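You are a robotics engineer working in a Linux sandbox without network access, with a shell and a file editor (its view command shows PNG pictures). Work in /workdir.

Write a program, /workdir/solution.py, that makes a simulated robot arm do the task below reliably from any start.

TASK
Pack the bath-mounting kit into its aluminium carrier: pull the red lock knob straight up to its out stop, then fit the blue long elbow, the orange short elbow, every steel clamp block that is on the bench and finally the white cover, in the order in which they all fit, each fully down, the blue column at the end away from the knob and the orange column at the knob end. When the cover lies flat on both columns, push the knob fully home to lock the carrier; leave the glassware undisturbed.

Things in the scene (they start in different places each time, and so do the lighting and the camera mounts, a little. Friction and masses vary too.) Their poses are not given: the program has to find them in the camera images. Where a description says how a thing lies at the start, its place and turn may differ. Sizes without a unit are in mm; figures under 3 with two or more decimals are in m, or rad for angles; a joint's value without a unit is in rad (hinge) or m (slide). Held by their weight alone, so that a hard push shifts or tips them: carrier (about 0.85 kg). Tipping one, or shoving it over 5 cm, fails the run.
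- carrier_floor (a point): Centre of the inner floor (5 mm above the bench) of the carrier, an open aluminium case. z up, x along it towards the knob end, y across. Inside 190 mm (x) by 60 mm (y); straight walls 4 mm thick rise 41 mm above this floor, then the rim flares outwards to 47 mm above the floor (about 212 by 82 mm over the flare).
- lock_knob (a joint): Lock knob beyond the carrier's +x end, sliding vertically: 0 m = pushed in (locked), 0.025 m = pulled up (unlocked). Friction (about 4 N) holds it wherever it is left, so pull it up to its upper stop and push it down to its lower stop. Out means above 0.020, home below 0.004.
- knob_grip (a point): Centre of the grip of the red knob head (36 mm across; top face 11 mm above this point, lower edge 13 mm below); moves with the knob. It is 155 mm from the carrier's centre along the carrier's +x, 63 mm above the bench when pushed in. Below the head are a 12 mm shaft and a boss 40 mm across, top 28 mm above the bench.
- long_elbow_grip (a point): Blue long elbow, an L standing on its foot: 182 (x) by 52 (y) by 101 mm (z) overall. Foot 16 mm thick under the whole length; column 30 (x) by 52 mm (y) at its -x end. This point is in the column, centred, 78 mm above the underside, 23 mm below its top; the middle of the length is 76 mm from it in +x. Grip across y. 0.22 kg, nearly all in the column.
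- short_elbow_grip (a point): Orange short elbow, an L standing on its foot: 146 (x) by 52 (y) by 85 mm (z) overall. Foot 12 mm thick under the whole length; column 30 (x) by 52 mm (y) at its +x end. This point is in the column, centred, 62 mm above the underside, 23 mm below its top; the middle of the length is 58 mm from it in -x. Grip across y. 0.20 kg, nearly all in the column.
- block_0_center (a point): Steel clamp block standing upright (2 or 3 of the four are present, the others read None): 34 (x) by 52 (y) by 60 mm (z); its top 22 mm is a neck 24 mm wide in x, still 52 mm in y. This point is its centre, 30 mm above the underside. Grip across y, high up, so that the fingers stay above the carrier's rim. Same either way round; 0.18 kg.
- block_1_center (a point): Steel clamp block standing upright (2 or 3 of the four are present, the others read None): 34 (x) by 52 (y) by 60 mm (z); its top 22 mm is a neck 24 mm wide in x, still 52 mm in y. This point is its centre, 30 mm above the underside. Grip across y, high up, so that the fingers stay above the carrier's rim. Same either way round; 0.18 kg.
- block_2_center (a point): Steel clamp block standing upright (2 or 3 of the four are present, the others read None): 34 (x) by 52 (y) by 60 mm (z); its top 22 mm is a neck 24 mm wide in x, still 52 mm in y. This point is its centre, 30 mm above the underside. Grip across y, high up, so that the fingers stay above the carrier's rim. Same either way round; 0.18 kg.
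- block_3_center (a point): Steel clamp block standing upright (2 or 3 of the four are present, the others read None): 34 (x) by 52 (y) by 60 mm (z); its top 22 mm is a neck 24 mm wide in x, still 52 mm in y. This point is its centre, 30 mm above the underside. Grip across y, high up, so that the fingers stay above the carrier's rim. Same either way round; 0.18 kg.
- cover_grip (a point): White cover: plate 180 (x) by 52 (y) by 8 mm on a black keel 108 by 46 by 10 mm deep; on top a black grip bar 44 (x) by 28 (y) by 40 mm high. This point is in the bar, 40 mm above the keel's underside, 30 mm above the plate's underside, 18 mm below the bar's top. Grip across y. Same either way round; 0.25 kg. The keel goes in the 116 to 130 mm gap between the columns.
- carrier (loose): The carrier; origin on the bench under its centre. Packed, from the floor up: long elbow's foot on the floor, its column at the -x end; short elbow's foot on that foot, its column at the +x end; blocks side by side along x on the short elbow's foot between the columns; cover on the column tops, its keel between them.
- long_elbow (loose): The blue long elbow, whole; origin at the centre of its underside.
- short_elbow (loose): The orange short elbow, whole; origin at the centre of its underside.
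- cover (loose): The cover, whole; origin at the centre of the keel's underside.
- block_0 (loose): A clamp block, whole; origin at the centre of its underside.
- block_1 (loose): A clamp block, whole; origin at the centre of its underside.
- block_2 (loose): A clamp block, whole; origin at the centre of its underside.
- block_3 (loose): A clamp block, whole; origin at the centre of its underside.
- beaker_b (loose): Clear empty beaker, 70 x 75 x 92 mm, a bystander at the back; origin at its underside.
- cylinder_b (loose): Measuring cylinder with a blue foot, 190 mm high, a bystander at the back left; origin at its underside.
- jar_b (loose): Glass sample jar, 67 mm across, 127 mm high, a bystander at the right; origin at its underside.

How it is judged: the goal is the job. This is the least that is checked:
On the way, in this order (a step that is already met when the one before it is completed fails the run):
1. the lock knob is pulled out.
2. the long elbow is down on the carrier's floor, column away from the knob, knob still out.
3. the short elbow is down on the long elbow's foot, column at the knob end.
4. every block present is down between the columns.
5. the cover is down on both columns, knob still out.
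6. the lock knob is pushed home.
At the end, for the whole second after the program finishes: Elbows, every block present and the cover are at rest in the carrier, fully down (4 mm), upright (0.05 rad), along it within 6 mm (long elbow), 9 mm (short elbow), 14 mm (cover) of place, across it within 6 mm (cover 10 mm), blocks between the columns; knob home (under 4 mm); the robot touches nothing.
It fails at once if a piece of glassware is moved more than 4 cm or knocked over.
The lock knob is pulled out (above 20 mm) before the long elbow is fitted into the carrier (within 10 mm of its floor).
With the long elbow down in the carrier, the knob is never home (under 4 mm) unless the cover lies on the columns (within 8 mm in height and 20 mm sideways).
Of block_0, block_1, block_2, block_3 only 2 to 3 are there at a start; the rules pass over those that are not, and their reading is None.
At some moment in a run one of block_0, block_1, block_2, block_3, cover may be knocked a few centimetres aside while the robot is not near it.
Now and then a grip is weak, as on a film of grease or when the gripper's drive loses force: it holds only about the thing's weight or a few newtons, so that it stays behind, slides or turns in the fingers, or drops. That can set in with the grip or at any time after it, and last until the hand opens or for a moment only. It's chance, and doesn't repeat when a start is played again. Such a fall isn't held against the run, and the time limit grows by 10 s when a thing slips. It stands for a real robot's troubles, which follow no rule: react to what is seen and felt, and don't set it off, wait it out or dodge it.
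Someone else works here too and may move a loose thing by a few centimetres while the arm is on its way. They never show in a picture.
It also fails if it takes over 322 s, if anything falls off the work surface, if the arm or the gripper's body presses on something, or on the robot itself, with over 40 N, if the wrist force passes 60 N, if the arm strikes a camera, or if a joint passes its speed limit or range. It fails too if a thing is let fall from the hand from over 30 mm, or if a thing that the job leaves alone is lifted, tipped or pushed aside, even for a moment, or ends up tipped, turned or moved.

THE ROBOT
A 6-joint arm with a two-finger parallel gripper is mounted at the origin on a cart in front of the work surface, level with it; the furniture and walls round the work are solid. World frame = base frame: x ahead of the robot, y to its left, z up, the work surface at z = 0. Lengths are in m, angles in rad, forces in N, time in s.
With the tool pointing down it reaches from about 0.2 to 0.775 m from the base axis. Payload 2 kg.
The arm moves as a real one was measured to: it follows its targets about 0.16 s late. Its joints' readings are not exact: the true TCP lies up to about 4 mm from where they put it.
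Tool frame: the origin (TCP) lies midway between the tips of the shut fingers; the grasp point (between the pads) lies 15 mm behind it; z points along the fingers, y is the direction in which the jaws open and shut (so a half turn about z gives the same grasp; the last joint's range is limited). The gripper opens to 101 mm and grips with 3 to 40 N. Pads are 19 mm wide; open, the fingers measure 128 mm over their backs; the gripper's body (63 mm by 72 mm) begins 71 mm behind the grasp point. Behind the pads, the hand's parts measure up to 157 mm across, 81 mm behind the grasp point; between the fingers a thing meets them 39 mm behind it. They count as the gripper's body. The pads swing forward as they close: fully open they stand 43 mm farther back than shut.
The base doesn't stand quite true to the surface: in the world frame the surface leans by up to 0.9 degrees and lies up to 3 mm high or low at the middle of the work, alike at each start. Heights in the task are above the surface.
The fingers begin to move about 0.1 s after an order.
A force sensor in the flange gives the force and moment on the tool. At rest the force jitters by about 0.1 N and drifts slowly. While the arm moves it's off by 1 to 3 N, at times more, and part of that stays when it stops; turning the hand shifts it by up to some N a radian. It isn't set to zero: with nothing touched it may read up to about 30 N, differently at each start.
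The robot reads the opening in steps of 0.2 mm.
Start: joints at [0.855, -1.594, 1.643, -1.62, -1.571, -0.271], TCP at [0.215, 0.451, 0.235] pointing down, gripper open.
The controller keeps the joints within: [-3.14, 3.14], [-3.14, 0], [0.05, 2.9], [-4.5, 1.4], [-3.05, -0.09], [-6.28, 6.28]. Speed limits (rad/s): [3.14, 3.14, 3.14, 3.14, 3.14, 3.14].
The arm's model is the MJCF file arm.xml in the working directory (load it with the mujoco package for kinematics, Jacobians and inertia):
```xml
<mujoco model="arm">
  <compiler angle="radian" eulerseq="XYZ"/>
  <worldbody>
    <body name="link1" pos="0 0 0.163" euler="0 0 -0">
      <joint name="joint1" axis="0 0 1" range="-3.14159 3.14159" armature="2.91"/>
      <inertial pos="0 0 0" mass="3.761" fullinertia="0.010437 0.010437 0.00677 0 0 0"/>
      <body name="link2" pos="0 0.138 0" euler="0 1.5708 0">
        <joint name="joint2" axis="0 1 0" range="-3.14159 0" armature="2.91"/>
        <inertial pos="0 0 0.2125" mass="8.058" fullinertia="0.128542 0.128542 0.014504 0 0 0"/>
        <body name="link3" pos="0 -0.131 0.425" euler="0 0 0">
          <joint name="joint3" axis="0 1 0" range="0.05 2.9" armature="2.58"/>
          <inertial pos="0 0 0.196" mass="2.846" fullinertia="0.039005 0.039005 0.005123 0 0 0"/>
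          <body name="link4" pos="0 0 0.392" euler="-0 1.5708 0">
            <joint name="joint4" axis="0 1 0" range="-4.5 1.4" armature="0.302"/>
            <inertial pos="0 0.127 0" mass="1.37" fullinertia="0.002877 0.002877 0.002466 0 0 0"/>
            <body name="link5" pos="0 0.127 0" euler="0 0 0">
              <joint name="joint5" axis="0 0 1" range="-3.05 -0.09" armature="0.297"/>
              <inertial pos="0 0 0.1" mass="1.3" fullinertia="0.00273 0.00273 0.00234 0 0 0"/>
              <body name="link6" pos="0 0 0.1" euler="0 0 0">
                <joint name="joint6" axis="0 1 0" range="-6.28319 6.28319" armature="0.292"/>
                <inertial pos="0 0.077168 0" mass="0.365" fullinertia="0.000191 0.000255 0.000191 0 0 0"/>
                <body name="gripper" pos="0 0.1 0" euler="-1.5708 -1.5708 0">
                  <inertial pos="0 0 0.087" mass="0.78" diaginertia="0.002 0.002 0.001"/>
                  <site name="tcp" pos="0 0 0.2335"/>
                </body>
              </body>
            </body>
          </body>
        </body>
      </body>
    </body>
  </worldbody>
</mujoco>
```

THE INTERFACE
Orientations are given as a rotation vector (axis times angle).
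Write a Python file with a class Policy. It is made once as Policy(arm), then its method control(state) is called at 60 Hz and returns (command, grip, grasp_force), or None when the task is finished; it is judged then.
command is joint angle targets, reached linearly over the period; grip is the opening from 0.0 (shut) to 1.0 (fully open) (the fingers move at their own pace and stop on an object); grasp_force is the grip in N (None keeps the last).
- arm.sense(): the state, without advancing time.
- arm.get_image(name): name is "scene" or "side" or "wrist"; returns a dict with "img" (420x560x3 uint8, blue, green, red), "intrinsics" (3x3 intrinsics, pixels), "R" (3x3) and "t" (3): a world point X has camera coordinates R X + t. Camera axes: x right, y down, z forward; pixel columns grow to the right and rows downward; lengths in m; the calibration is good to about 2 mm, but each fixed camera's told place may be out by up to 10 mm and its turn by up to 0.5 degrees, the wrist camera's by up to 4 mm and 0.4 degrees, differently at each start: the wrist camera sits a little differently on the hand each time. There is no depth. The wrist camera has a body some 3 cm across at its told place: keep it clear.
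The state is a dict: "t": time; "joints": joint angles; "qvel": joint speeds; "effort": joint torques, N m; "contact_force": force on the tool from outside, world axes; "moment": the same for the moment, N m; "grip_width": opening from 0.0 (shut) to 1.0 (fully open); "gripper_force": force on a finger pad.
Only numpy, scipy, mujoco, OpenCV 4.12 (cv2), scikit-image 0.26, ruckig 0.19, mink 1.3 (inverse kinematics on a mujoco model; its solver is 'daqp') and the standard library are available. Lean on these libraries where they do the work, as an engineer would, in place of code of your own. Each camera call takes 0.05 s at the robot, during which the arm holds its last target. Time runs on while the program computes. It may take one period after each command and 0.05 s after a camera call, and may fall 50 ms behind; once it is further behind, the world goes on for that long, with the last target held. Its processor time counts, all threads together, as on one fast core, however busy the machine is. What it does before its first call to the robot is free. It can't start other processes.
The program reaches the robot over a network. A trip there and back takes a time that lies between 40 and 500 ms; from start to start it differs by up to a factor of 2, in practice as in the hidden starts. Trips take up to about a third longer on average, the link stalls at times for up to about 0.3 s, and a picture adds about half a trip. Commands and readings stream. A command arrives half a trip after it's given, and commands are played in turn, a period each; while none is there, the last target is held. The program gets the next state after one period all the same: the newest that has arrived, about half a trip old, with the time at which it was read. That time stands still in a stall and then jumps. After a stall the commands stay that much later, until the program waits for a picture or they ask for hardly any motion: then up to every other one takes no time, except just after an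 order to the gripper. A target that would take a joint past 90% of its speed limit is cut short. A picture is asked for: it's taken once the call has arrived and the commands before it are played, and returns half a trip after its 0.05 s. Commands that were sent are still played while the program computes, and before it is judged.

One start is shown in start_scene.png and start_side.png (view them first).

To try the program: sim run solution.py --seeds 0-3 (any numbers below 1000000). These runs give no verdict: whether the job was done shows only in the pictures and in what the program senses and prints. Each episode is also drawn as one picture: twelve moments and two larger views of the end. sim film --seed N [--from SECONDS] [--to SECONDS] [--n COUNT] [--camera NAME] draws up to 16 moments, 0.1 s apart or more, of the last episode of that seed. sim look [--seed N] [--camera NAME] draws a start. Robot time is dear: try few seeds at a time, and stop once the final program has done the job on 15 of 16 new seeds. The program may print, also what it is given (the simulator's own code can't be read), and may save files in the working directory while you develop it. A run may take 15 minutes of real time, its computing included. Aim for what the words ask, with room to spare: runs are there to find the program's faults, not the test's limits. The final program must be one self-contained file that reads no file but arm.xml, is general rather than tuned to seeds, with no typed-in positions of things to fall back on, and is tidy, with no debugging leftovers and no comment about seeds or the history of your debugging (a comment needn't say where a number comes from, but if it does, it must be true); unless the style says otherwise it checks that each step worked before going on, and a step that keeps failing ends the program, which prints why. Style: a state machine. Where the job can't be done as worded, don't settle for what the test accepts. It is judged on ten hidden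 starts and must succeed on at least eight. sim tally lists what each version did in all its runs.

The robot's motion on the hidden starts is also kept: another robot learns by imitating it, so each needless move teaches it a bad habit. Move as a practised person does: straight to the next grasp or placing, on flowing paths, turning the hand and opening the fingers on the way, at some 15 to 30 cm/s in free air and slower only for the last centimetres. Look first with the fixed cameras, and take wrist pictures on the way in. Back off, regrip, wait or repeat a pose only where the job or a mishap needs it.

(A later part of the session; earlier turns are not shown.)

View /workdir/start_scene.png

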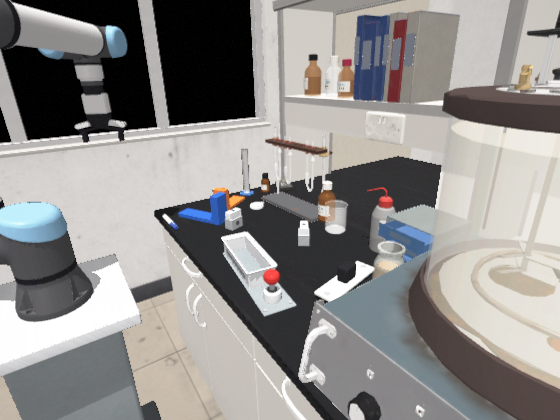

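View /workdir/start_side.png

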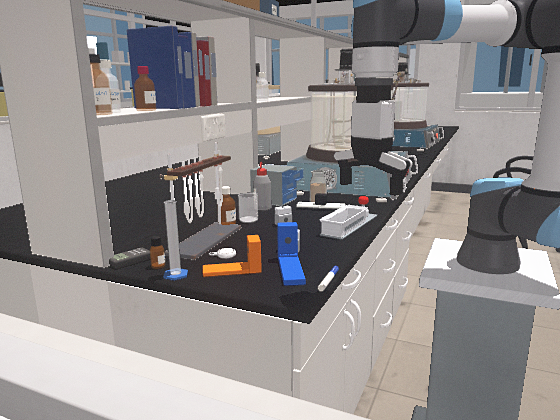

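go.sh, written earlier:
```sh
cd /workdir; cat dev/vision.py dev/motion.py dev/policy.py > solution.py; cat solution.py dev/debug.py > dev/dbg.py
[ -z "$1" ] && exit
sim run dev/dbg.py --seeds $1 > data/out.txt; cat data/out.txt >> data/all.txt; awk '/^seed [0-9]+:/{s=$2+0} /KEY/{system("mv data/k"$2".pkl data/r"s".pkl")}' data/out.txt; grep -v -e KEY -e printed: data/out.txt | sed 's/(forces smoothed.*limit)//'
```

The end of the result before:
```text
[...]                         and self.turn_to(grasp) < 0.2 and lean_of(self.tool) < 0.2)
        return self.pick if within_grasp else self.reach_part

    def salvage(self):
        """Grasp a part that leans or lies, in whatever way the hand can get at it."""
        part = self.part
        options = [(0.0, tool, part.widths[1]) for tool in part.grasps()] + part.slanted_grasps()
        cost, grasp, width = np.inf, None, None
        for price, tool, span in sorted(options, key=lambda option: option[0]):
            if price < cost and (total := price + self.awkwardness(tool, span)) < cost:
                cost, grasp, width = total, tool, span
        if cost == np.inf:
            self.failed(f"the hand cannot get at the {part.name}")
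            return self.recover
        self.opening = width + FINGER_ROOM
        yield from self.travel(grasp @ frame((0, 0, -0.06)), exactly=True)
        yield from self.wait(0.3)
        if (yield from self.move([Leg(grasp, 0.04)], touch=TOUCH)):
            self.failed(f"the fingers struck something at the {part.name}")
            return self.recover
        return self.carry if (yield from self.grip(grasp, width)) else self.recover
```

```bash
cd /workdir && wc -l dev/*.py solution.py && cat dev/go.sh && cat dev/policy.py
```

```text
    14 dev/a.py
  1739 dev/dbg.py
    65 dev/debug.py
     7 dev/ed.py
     8 dev/end.py
    19 dev/fake.py
     4 dev/lg.py
    85 dev/motion.py
     7 dev/pk.py
   977 dev/policy.py
    16 dev/probe0.py
    27 dev/probe1.py
    20 dev/show.py
    36 dev/t1.py
    37 dev/t10.py
    17 dev/t11.py
     8 dev/t12.py
     7 dev/t13.py
    14 dev/t14.py
    12 dev/t2.py
    41 dev/t3.py
     9 dev/t4.py
     7 dev/t5.py
    23 dev/t6.py
    34 dev/t7.py
    15 dev/t8.py
    13 dev/t9.py
   611 dev/vision.py
  1673 solution.py
  5545 total
cd /workdir; cat dev/vision.py dev/motion.py dev/policy.py > solution.py; cat solution.py dev/debug.py > dev/dbg.py; echo "_MODE=\"$2\"" >> dev/dbg.py
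[ -z "$1" ] && exit
sim run dev/dbg.py --seeds $1 > data/out.txt; cat data/out.txt >> data/all.txt; awk '/^seed [0-9]+:/{s=$2+0} /KEY/{system("mv data/k"$2".pkl data/r"s".pkl")}' data/out.txt; grep -v -e KEY -e printed: data/out.txt | sed 's/(forces smoothed.*limit)//'


# -------------------------------------------------------------------- task

PAD_CENTRE = 15 * MM        # behind the fingertips
FIRM, GENTLE = 20.0, 10.0   # grip, N; a gentle grip slides before anything is pressed hard
TOUCH = 5.0                 # rise in upward force that counts as contact, N
FINGER_ROOM = 16 * MM       # opening beyond a thing's width when reaching round it
FINGER_SPEED = 0.13
ARRIVAL_TIME = 0.2          # by which the arm comes to rest later than the fingers start
CRUISE = 0.148              # height of the lowest point in transit, clear of the 127 mm jar
OVER_CYLINDER = 0.215       # the same near the 190 mm measuring cylinder
CYLINDER_RADIUS, CYLINDER_ROOM = 0.017, 0.035
OVER_CARRIER = 0.122        # height of a held part before it goes in, clear of the columns
SNUG_SPEED = 0.05           # slow enough to stop before a caught part is pushed into the palm
BLIND_REACH = 0.40          # the hand goes farther sideways only to what the wrist camera saw
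MAX_LEAN = 1.08             # of the hand, from the vertical
BLOCK_LENGTH = 34 * MM
MAX_BLOCKS, MIN_BLOCKS = 3, 2
MAX_TRIES = 5


def pads(width):
    """The frame between the pads, in the tool frame."""
    return frame((0, 0, -PAD_CENTRE - pad_retreat(width)))


def lean_of(tool):
    return np.pi - tilt_of(tool)


def arm_can_take(tool):
    """Whether a leaning hand keeps the arm's wrist above the things and off the furniture."""
    if lean_of(tool) < 0.2:
        return in_reach(tool[:3, 3])
    wrist = apply(tool, (0, 0, -0.333))
    forearm = wrist + 0.1 * unit(np.cross(np.cross(UP, wrist), tool[:3, 2]))
    return (lean_of(tool) < MAX_LEAN and abs(tool[2, 1]) < 0.6 and 0.3 < norm(wrist[:2]) < 0.74
            and wrist[0] < 0.65 and wrist[1] > -0.45 and min(wrist[2], forearm[2]) > 0.19)


@dataclass(eq=False)
class Part:
    name: str
    shape: Shape
    grip: np.ndarray            # where the pads hold it, in its own frame
    widths: np.ndarray          # along x and y there
    seat: np.ndarray            # its origin in the carrier's frame when it is packed
    flips: tuple                # turns of the hand on it; the camera goes over an elbow's foot
    pose: np.ndarray = None
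    home: np.ndarray = None     # where the wrist camera saw it stand on the bench
    packed: bool = False

    @classmethod
    def in_mm(cls, name, shape, grip, widths, seat, flips):
        return cls(name, shape, *(np.array(v) * MM for v in (grip, widths, seat)), flips)

    def grasps(self):
        """The tool poses that hold the part across y."""
        return [self.pose @ frame(self.grip, flip) @ POINTING_DOWN @ inv(pads(self.widths[1]))
                for flip in self.flips]

    def cross_grasps(self):
        """The tool poses that hold it across x; a block is then held below its neck."""
        point = self.shape.centre if self.shape is BLOCK else self.grip
        return [self.pose @ frame(point, turn) @ POINTING_DOWN @ inv(pads(self.widths[0]))
                for turn in (-np.pi / 2, np.pi / 2)]

    def slanted_grasps(self):
        """(cost, tool pose, width) of other ways to hold it, from which it has to be put down."""
        ways = [(frame(yaw=n * np.pi / 2), self.widths[1 - n % 2]) for n in range(4)]
        point, shies = self.grip, (0, 0.008, 0.016)
        if self.shape is BLOCK:
            point, shies = BLOCK.centre, (*shies, 0.022)
            ways += [(frame(roll=a), 2 * BLOCK.centre[2]) for a in (-np.pi / 2, np.pi / 2)]
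        options = []
        for (way, width), pitch, shy in itertools.product(ways, np.radians(range(0, 360, 15)), shies):
            tool = (frame(point) @ way @ frame(pitch=pitch) @ frame(UP * shy)
                    @ POINTING_DOWN @ inv(pads(width)))
            if not self.shape.contains(apply(tool, np.vstack(hand_hulls(width)[4:])), -4 * MM):
                cost = 2 + lean_of(tool) ** 2 + 3 * (lean_of(tool) > MAX_LEAN) + 60 * shy
                options.append((cost, self.pose @ tool, width))
        return options


class GiveUp(Exception):
    """A step keeps failing."""


class Robot:
    """Sensing and motion. The motion methods are generators that yield once per period."""

    def __init__(self, arm):
        self.arm = arm
        self.sensed = arm.sense()
        self.motion = Motion(self.sensed["joints"])
        self.opening, self.squeeze = STROKE, FIRM
        self.told_mount = self.mount = None     # wrist camera in the tool frame
        self.camera_fix = {"scene": np.eye(4), "side": np.eye(4)}

    @property
    def tool(self):
        """The commanded tool pose."""
        return self.motion.tool

    def actual_tool(self):
        return self.motion.forward(self.sensed["joints"])

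    def gap(self):
        return self.sensed["grip_width"] * STROKE

    def turn_to(self, tool):
        return abs(self.motion.turn_to(tool))

    def look(self, name="wrist"):
        picture = self.arm.get_image(name)
        self.sensed = self.arm.sense()
        camera = camera_pose(picture)
        if name == "wrist":
            if self.mount is None:
                self.told_mount = self.mount = inv(self.actual_tool()) @ camera
            tool = camera @ inv(self.told_mount)
            camera = tool @ self.mount
        else:
            tool, camera = self.actual_tool(), self.camera_fix[name] @ camera
        return View(picture["img"], picture["intrinsics"], camera, tool, self.gap())

    def calibrate_wrist_camera(self):
        """Correct the camera's mount from where it shows the fingertips."""
        view = self.look()
        view.free[:] = 1
        fit = fit_outline([view], fingertips(view.opening), view.tool, view.camera,
                          [0.003] * 6, reaches=(14, 8, 4, 2, 2))
        if fit.support > 0.4:
            self.mount = inv(fit.pose) @ view.camera

    def move(self, legs, pivot=(0, 0, 0), abort=lambda: False, touch=None):
        """Follow a path. Returns "aborted" after braking for `abort`, "touched" once the
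        upward force has risen by `touch`, else None."""
        pose_at, duration = self.motion.path(legs, pivot)
        braking_time = max(leg.speed for leg in legs) / (1.5 * ACCELERATION)
        free_force = self.sensed["contact_force"][2]
        time, rate, outcome = 0.0, 1.0, None
        while time < duration and rate > 0:
            if touch and self.sensed["contact_force"][2] - free_force > touch:
                self.motion.command(at_height(self.tool, self.actual_tool()[2, 3]))
                yield
                return "touched"
            if outcome or abort():
                rate, outcome = max(rate - DT / braking_time, 0.0), "aborted"
            time += DT * rate
            self.motion.command(pose_at(time))
            yield
        return outcome

    def wait(self, seconds, until=lambda: False):
        """Hold still for at most `seconds` of the robot's time."""
        end = self.sensed["t"] + seconds
        while self.sensed["t"] < end and not until():
            yield

    def hand_points(self, opening):
        """Points on the hand, the camera and the wrist, in the tool frame."""
        cube = np.array(list(itertools.product((-1, 1), repeat=3)))
        hulls = [*hand_hulls(opening), self.mount[:3, 3] + 0.02 * cube,
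                 (0, 0, -0.25) + cube * (0.04, 0.04, 0.1)]
        return np.vstack([((h[:, None] + h) / 2)[np.triu_indices(len(h))] for h in hulls])

    def close_on(self, width, squeeze=FIRM, meanwhile=lambda: None):
        """Shut the fingers, timed to touch as the lagging arm arrives. Returns whether they
        then hold something of this width."""
        for _ in range(round((ARRIVAL_TIME - (self.opening - width) / FINGER_SPEED) / DT)):
            yield
        self.opening, self.squeeze = 0.0, squeeze
        yield
        meanwhile()
        yield
        yield from self.wait(1.5, lambda: self.gap() < width + 2 * MM)
        yield from self.wait(0.25, lambda: self.sensed["gripper_force"] > 0.8 * squeeze)
        return abs(self.gap() - width) < 3 * MM

    def let_go(self, width, meanwhile=lambda: None):
        self.opening = width + FINGER_ROOM
        yield
        meanwhile()
        yield
        yield from self.wait(1.5, lambda: self.gap() > width + 3 * MM)


class Policy(Robot):
    """The state machine. A state is a generator method that returns the next state."""

    def __init__(self, arm):
        super().__init__(arm)
        self.long = Part.in_mm("long elbow", LONG, (-76, 0, 80), (30, 52), (-0.5, 0, 5), (0,))
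        self.short = Part.in_mm("short elbow", SHORT, (58, 0, 64), (30, 52), (18.5, 0, 21),
                                (np.pi,))
        self.cover = Part.in_mm("cover", COVER, (0, 0, 40), (44, 28), (0, 0, 96), (0, np.pi))
        self.blocks, self.blocks_due = [], MIN_BLOCKS
        self.carrier, self.knob_lift = None, 0.0
        self.cylinder = None                # where the tallest piece of glassware stands
        self.part = None                    # the part in work
        self.hold, self.width = None, 0.0   # its pose in the tool frame, its width in the fingers
        self.view, self.fixed_views = None, []
        self.ruled_out = []                 # (shape, pose) that a closer look found to be wrong
        self.failures = {}
        self.machine = self.run()

    def control(self, state):
        self.sensed = state
        try:
            next(self.machine)
        except StopIteration:
            return None
        return self.motion.target.q, self.opening / STROKE, self.squeeze

    def run(self):
        state = self.survey
        try:
            while state:
                state = yield from state()
        except GiveUp as reason:
            print(f"Stopped: {reason}")

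    def failed(self, reason):
        """Report a setback; the same one too often ends the program."""
        print(f"{self.sensed['t']:.1f} s: {reason}")
        self.failures[reason] = self.failures.get(reason, 0) + 1
        if self.failures[reason] >= MAX_TRIES:
            raise GiveUp(f"{reason}, {MAX_TRIES} times")

    # ---- what is known of the bench

    def parts(self):
        return [self.long, self.short, *self.blocks, self.cover]

    def things(self, but=None, carrier=True):
        """(shape, pose) of the things whose place is known."""
        known = [(p.shape, p.pose) for p in self.parts() if p.pose is not None and p is not but]
        return known + ([(CARRIER, self.carrier), (KNOB, self.carrier)] if carrier else [])

    def on_carrier(self, pose):
        x, y, _ = apply(inv(self.carrier), pose[:3, 3])
        return -0.12 < x < 0.21 and abs(y) < 0.05

    def look_around(self):
        self.fixed_views = [self.look(name) for name in self.camera_fix]

    def calibrate_fixed_cameras(self):
        """Bring the fixed cameras into line with the carrier as the wrist camera measured it."""
        for name, view in zip(self.camera_fix, self.fixed_views):
            fit = fit_outline([view], CARRIER, self.carrier, view.camera,
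                              [0.006] * 3 + [0.005] * 3, [(KNOB, self.carrier)], (10, 6, 4, 3, 2))
            if fit.support > 0.7:
                fix = self.carrier @ inv(fit.pose)
                self.camera_fix[name] = fix @ self.camera_fix[name]
                view.place(fix @ view.camera)

    def locate_cylinder(self, view):
        place = find_cylinder(view, self.things())
        if place is not None:
            self.cylinder = place

    def note(self, shape, pose, close_up):
        """Remember a sighting of a part on the bench."""
        if self.on_carrier(pose):
            return
        if shape is BLOCK and len(self.blocks) < MAX_BLOCKS and all(
                block.packed or distance(block.pose, pose) > 0.045 for block in self.blocks):
            self.blocks.append(Part.in_mm("clamp block", BLOCK, (0, 0, 45), (34, 52), (0, 0, 33),
                                          (0, np.pi)))
        for part in self.parts():
            if part.shape is shape and part.pose is None:
                part.pose, part.home = pose, pose if close_up else None

    def search_fixed_views(self, shape):
        for merit, pose in find_in_pair(self.fixed_views, shape, self.things()):
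            if merit > {BLOCK: 0.33, COVER: 0.45}.get(shape, 0.2) and not any(
                    shape is other and distance(pose, at) < 0.03 for other, at in self.ruled_out):
                self.note(shape, pose, close_up=False)

    def search_wrist_view(self):
        """Take note of the loose parts that the latest wrist picture shows in passing."""
        for block in [b for b in self.blocks if not b.packed and b is not self.part]:
            others = self.things(but=block)
            fit = fit_resting(self.view, BLOCK, block.pose, others)
            taken = any(shape is BLOCK and distance(p, block.pose) < 0.03 for shape, p in others)
            in_view = fit.seen > 0.8
            if in_view and fit.quality < 0.76:
                fit = find_near(self.view, BLOCK, block.pose, others)
            if fit.seen > 0.6 and fit.quality > 0.76 and not self.on_carrier(fit.pose):
                block.pose = block.home = fit.pose
            elif taken or (in_view and fit.quality < 0.55):
                self.blocks.remove(block)
        wanted = [p.shape for p in self.parts() if p.pose is None]
        for shape in wanted + [BLOCK] * (len(self.blocks) < MAX_BLOCKS):
            for score, fit in sightings(self.view, shape, self.things()):
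                if score > 0.45 and fit.quality > 0.76 and fit.seen > 0.6:
                    self.note(shape, fit.pose, close_up=True)

    def measure_knob(self, view):
        """How far the knob is out, from where its line of sight passes its shaft."""
        shaft = apply(self.carrier, (KNOB_X, 0, KNOB_Z))
        for spot in knob_spots(view, shaft[2]):
            if norm(spot - shaft) < 0.05:
                ray = spot - view.eye
                return ray[2] * ((shaft - spot)[:2] @ ray[:2]) / (ray[:2] @ ray[:2])
        return np.nan

    def track_carrier(self):
< truncated lines 344-708 >
...e))
            cramped = max(0.0, outward - 0.04) + max(
                0.0, CYLINDER_ROOM - self.cylinder_gap(apply(tool, self.hand_points(self.opening))))
            return self.turn_to(tool) + 1.2 * onward + 200 * cramped

        part = self.part
        self.opening = max(self.opening, part.widths[1] + FINGER_ROOM)
        grasp = min(part.grasps(), key=cost)
        over = at_height(grasp, max(0.135, grasp[2, 3] + 0.09))
        if part.home is None:
            over[1, 3] = np.clip(over[1, 3], -BLIND_REACH, BLIND_REACH)
        yield from self.travel(over)
        self.view = self.look()
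        self.locate_cylinder(self.view)
        others = [(shape, pose) for shape, pose in self.things(but=part)
                  if shape.tint != "pale" or self.on_carrier(pose)]
        fit = find_near(self.view, part.shape, part.pose, others)
        if fit.quality < 0.7 or fit.seen < 0.3:
            self.failed(f"the {part.name} is not where it was seen")
            return self.recover
        part.pose = fit.pose
        if not self.on_carrier(fit.pose):
            part.home = fit.pose
        if fit.seen < 0.6 and distance(part.grasps()[0], self.tool) > 0.02:
            self.failed(f"the {part.name} is partly out of sight")
            return self.reach_part
        return self.pick

    def grip(self, grasp, width):
        """Close the fingers on the part at `grasp`; returns whether they have it."""
        def study_pictures():
            if self.part is self.long and self.cover.pose is None:
                self.search_fixed_views(COVER)
            else:
                self.search_wrist_view()

        if not (yield from self.close_on(width, meanwhile=study_pictures)):
            self.failed(f"the fingers missed the {self.part.name}")
            yield from self.let_go(min(max(width, self.gap()), STROKE - FINGER_ROOM))
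            return False
        self.hold, self.width = inv(grasp) @ self.part.pose, width
        self.blocks_due = max(self.blocks_due, sum(b.packed or b is self.part for b in self.blocks))
        return True

    def pick(self):
        part = self.part
        grasp, width = min(part.grasps(), key=self.turn_to), part.widths[1]
        crowding = self.crowding(grasp, width)
        if crowding > 0.06:
            across = min(part.cross_grasps(), key=lambda g: self.awkwardness(g, part.widths[0]))
            if self.crowding(across, part.widths[0]) < crowding / 2:
                grasp, width = across, part.widths[0]
        near_cylinder = self.cylinder_gap(apply(grasp, self.hand_points(width))) < CYLINDER_ROOM
        tight = crowding > 0.02 or near_cylinder
        self.opening = width + (FINGER_ROOM / 2 if tight else FINGER_ROOM)
        descent = Leg(grasp, 0.1, lead=0.2) if tight else Leg(grasp, 0.2, lead=0.35)
        if (yield from self.move([Leg(at_height(grasp, self.tool[2, 3])), descent], touch=8.0)):
            self.failed(f"the fingers struck something at the {part.name}")
            return self.recover
        return self.carry if (yield from self.grip(grasp, width)) else self.recover

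    def over_seat(self):
        return raised(self.seated_tool(), OVER_CARRIER - self.part.seat[2])

    def carry(self):
        if not self.held_for_packing():
            return self.set_down
        if self.part.shape is BLOCK and (places := self.block_places()):
            self.part.seat[0] = places[0]
        aborted = yield from self.convey(self.over_seat(), self.grip_watch())
        return self.check_hold if aborted else self.align

    def align(self):
        """Over the carrier: see how the part sits in the hand and where the carrier is."""
        self.view = self.look()
        yield
        if self.dropped():
            return self.check_hold
        if not self.measure_hold() or not self.held_for_packing():
            self.failed(f"the {self.part.name} has shifted in the fingers")
            return self.set_down
        if not self.track_carrier():
            self.failed("the carrier has moved")
            return self.inspect
        if self.part.shape is BLOCK:
            self.track_contents()
            if not (places := self.block_places()):
                self.failed("a packed block is in the way")
                max((block for block in self.blocks if block.packed),
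                    key=lambda block: block.pose[:3, 3] @ self.carrier[:3, 0]).packed = False
                return self.set_down
            self.part.seat[0] = places[0]
            if places[1] != places[0]:
                return self.nudge
        return self.insert

    def lower(self, goal, snug=0.02):
        """Lower the held part with a gentle grip until it touches, near the tool pose `goal`,
        slowly over the last `snug` metres, where it could catch on something.
        Returns whether it touched with the grip sound all the way."""
        def above(height):
            return at_height(goal, min(self.tool[2, 3], goal[2, 3] + height))

        sound = not self.grip_weak()
        while not self.dropped():
            self.squeeze = GENTLE if sound else FIRM
            legs = [Leg(above(np.inf)), Leg(above(snug), 0.15 if sound else SNUG_SPEED, lead=0.25),
                    Leg(above(4 * MM), SNUG_SPEED, lead=0.22), Leg(above(-8 * MM), 0.012, lead=0.14)]
            outcome = yield from self.move(legs, abort=self.grip_watch() if sound else self.dropped,
                                           touch=TOUCH)
            self.part.pose = self.tool @ self.hold
            if outcome != "aborted":
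                return sound and outcome == "touched"
            sound = False
            self.failed(f"the grip on the {self.part.name} gave way")
            yield from self.wait(0.3, self.dropped)
        return False

    def insert(self):
        part = self.part
        snug = {BLOCK: 0.075, COVER: 0.02}.get(part.shape, 0.06 - part.seat[2])
        if not (yield from self.lower(self.seated_tool(), snug)) or not self.is_seated(part):
            if not self.dropped():
                self.view = self.look()
            if self.dropped():
                return self.recover
            self.measure_hold()
        if self.is_seated(part):
            return self.release
        self.failed(f"the {part.name} did not go fully down")
        return self.inspect

    def release(self):
        self.part.packed, self.hold = True, None
        self.failures.clear()
        yield from self.let_go(self.width, meanwhile=self.search_wrist_view)
        return self.choose

    # ---- states: mishaps

    def look_out(self):
        """Search both halves of the bench with the wrist camera, the right one first."""
        self.failed("the next part is hidden from the fixed cameras")
        for side in (-1, 1):
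            self.opening = STROKE
            yield from self.travel(min((frame((0.5, side * 0.3, 0.24), yaw) @ POINTING_DOWN
                                        for yaw in (0, np.pi)), key=self.turn_to))
            self.view = self.look()
            self.search_wrist_view()
            self.part = self.next_part()
            if self.part:
                return self.reach_part
        return self.choose

    def nudge(self):
        """Lower the block beside one that was knocked along, and slide that back with it."""
        entry = raised(self.seated_tool(), 7 * MM)
        self.squeeze = GENTLE
        outcome = yield from self.move([Leg(at_height(entry, self.tool[2, 3])),
                                        Leg(entry, SNUG_SPEED, lead=0.25)],
                                       abort=self.grip_watch(), touch=TOUCH)
        if outcome:
            self.failed("the clamp block did not go in")
            return self.inspect
        self.part.seat[0] = self.block_places()[1]
        self.squeeze = FIRM
        yield from self.move([Leg(raised(self.seated_tool(), 7 * MM), 0.04)])
        return self.insert

    def check_hold(self):
        """The grip has given way: see what is left of it."""
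        part = self.part
        self.failed(f"the grip on the {part.name} gave way")
        yield from self.wait(0.2, self.dropped)
        if not self.dropped():
            self.view = self.look()
        if self.dropped():
            return self.recover
        found = self.measure_hold()
        if distance(part.pose, part.home) < 0.02 and tilt_of(part.pose) < 0.3:
            gap = part.shape.heights(part.pose).min() - part.home[2, 3]
            if self.grip_weak() or not self.held_for_packing():
                if gap > 5 * MM:
                    yield from self.lower(raised(self.tool, -gap))
                return self.recover
        return self.carry if found and self.held_for_packing() else self.set_down

    def inspect(self):
        """Hold the part aside and measure the carrier and its contents afresh."""
        self.squeeze = FIRM
        beside = self.carrier @ frame((0.03, 0.11, 0.23), np.pi) @ POINTING_DOWN
        opposite = self.carrier @ frame((0.07, 0.11, 0.23)) @ POINTING_DOWN
        if (yield from self.convey(min(beside, opposite, key=self.turn_to), self.dropped)):
            return self.recover
        self.view = self.look()
        if not self.refind_carrier():
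            self.failed("the carrier is not to be seen")
        self.track_contents()
        in_order = True
        for block in [b for b in self.blocks if b.packed]:
            fit = fit_resting(self.view, BLOCK, block.pose, self.things(but=block))
            if fit.seen > 0.2 and fit.quality < 0.4:
                block.packed = in_order = False
        if self.measure_hold() and self.held_for_packing() and in_order:
            return self.carry
        return self.set_down

    def set_down(self):
        """Put the held part on a clear spot, upright if the hand can, to grasp it anew."""
        part, shape = self.part, self.part.shape
        self.failed(f"the {part.name} has to be grasped anew")
        spots = [p.home for p in self.parts() if p.home is not None
                 and (p is part or (p.packed and p.shape.size >= shape.size))]
        sides = [frame(roll=a) for a in (-np.pi / 2, np.pi / 2)]
        ends = [frame(pitch=a) for a in (-np.pi / 2, np.pi / 2) if shape is BLOCK]
        options = []
        for spot, turn, rest in itertools.product(spots, all_turns(2 * np.pi),
                                                  [frame(), *sides, *ends]):
            pose = spot @ frame(yaw=turn) @ rest @ frame(-shape.centre)
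            pose = raised(pose, spot[2, 3] - shape.heights(pose).min())
            tool = pose @ inv(self.hold)
            cost = self.awkwardness(tool, self.width) + 20 * shape.size * abs(np.sin(turn))
            if tilt_of(rest):
                next_wrist = apply(pose, part.grip + 0.25 * UP)
                cost += 15 + 10 * norm(next_wrist[:2] - self.carrier[:2, 3])
            if cost < np.inf and not any(other.contains(apply(inv(at) @ pose, shape.points), 0.005)
                                         for other, at in self.things(but=part)):
                options.append((cost, tool))
        if not options:
            raise GiveUp(f"there is no room to put the {part.name} down")
        tool = min(options, key=lambda option: option[0])[1]
        self.squeeze = FIRM
        yield from self.convey(raised(tool, 0.06), self.dropped)
        yield from self.lower(tool, 0.05)
        return self.recover

    def recover(self):
        """The part is not in the hand, or about to be let go: find out where and how it lies."""
        part, self.hold = self.part, None
        yield from self.let_go(max(*part.widths, self.width))
        others = self.things(but=part)
        standing = frame((*part.pose[:2, 3], self.carrier[2, 3]), yaw_of(part.pose))
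        over = frame((*apply(part.pose, part.grip)[:2], 0.17), yaw_of(self.tool)) @ POINTING_DOWN
        over[1, 3] = np.clip(over[1, 3], -BLIND_REACH, BLIND_REACH)
        for tool in (self.tool, over):
            if tool is over:
                yield from self.travel(over)
            self.view = self.look()
            fit = find_near(self.view, part.shape, standing, others)
            plausible = abs(fit.pose - standing)[2, 3] < 0.009 and not self.on_carrier(fit.pose)
            if plausible and fit.quality > 0.88 and fit.seen > 0.5:
                break
            fit = fit_among([self.view], part.shape, self.landings(upright=True), others)
            if fit.quality > 0.8 and fit.votes > 50:
                break
        else:
            first = self.view
            aside = min((raised(over, 0.06) @ frame((0, y, 0)) for y in (-0.09, 0.09)),
                        key=lambda tool: distance(tool, self.carrier))
            yield from self.travel(aside)
            self.view = self.look()
            near_carrier = distance(part.pose, self.carrier) < 0.2
            fit = find_fallen((self.view, first), part.shape, apply(part.pose, part.shape.centre),
                              others, self.landings(upright=False) if near_carrier else [])
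        if fit.quality < 0.68:
            self.failed(f"the {part.name} is lost")
            self.ruled_out.append((part.shape, part.pose))
            part.pose = None
            if part.shape is BLOCK:
                self.blocks.remove(part)
            return self.choose
        part.pose = fit.pose
        if self.is_seated(part):
            part.packed = True
            return self.choose
        if part.home is None:
            part.home = frame((*fit.pose[:2, 3], 0), yaw_of(fit.pose))
        if tilt_of(fit.pose) > 0.08 or self.on_carrier(fit.pose):
            return self.salvage
        grasp = min(part.grasps(), key=self.turn_to)
        above = self.tool[2, 3] > grasp[2, 3] + 0.07
        within_grasp = (distance(grasp, self.tool) < (0.06 if above else 0.008)
                        and self.turn_to(grasp) < 0.2 and lean_of(self.tool) < 0.2)
        return self.pick if within_grasp else self.reach_part

    def salvage(self):
        """Grasp a part that leans or lies, in whatever way the hand can get at it."""
        part = self.part
        options = [(0.0, tool, part.widths[1]) for tool in part.grasps()] + part.slanted_grasps()
        cost, grasp, width = np.inf, None, None
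        for price, tool, span in sorted(options, key=lambda option: option[0]):
            if price < cost and (total := price + self.awkwardness(tool, span)) < cost:
                cost, grasp, width = total, tool, span
        if cost == np.inf:
            self.failed(f"the hand cannot get at the {part.name}")
            return self.recover
        self.opening = width + FINGER_ROOM
        yield from self.travel(grasp @ frame((0, 0, -0.06)), exactly=True)
        yield from self.wait(0.3)
        if (yield from self.move([Leg(grasp, 0.04)], touch=TOUCH)):
            self.failed(f"the fingers struck something at the {part.name}")
            return self.recover
        return self.carry if (yield from self.grip(grasp, width)) else self.recover
```

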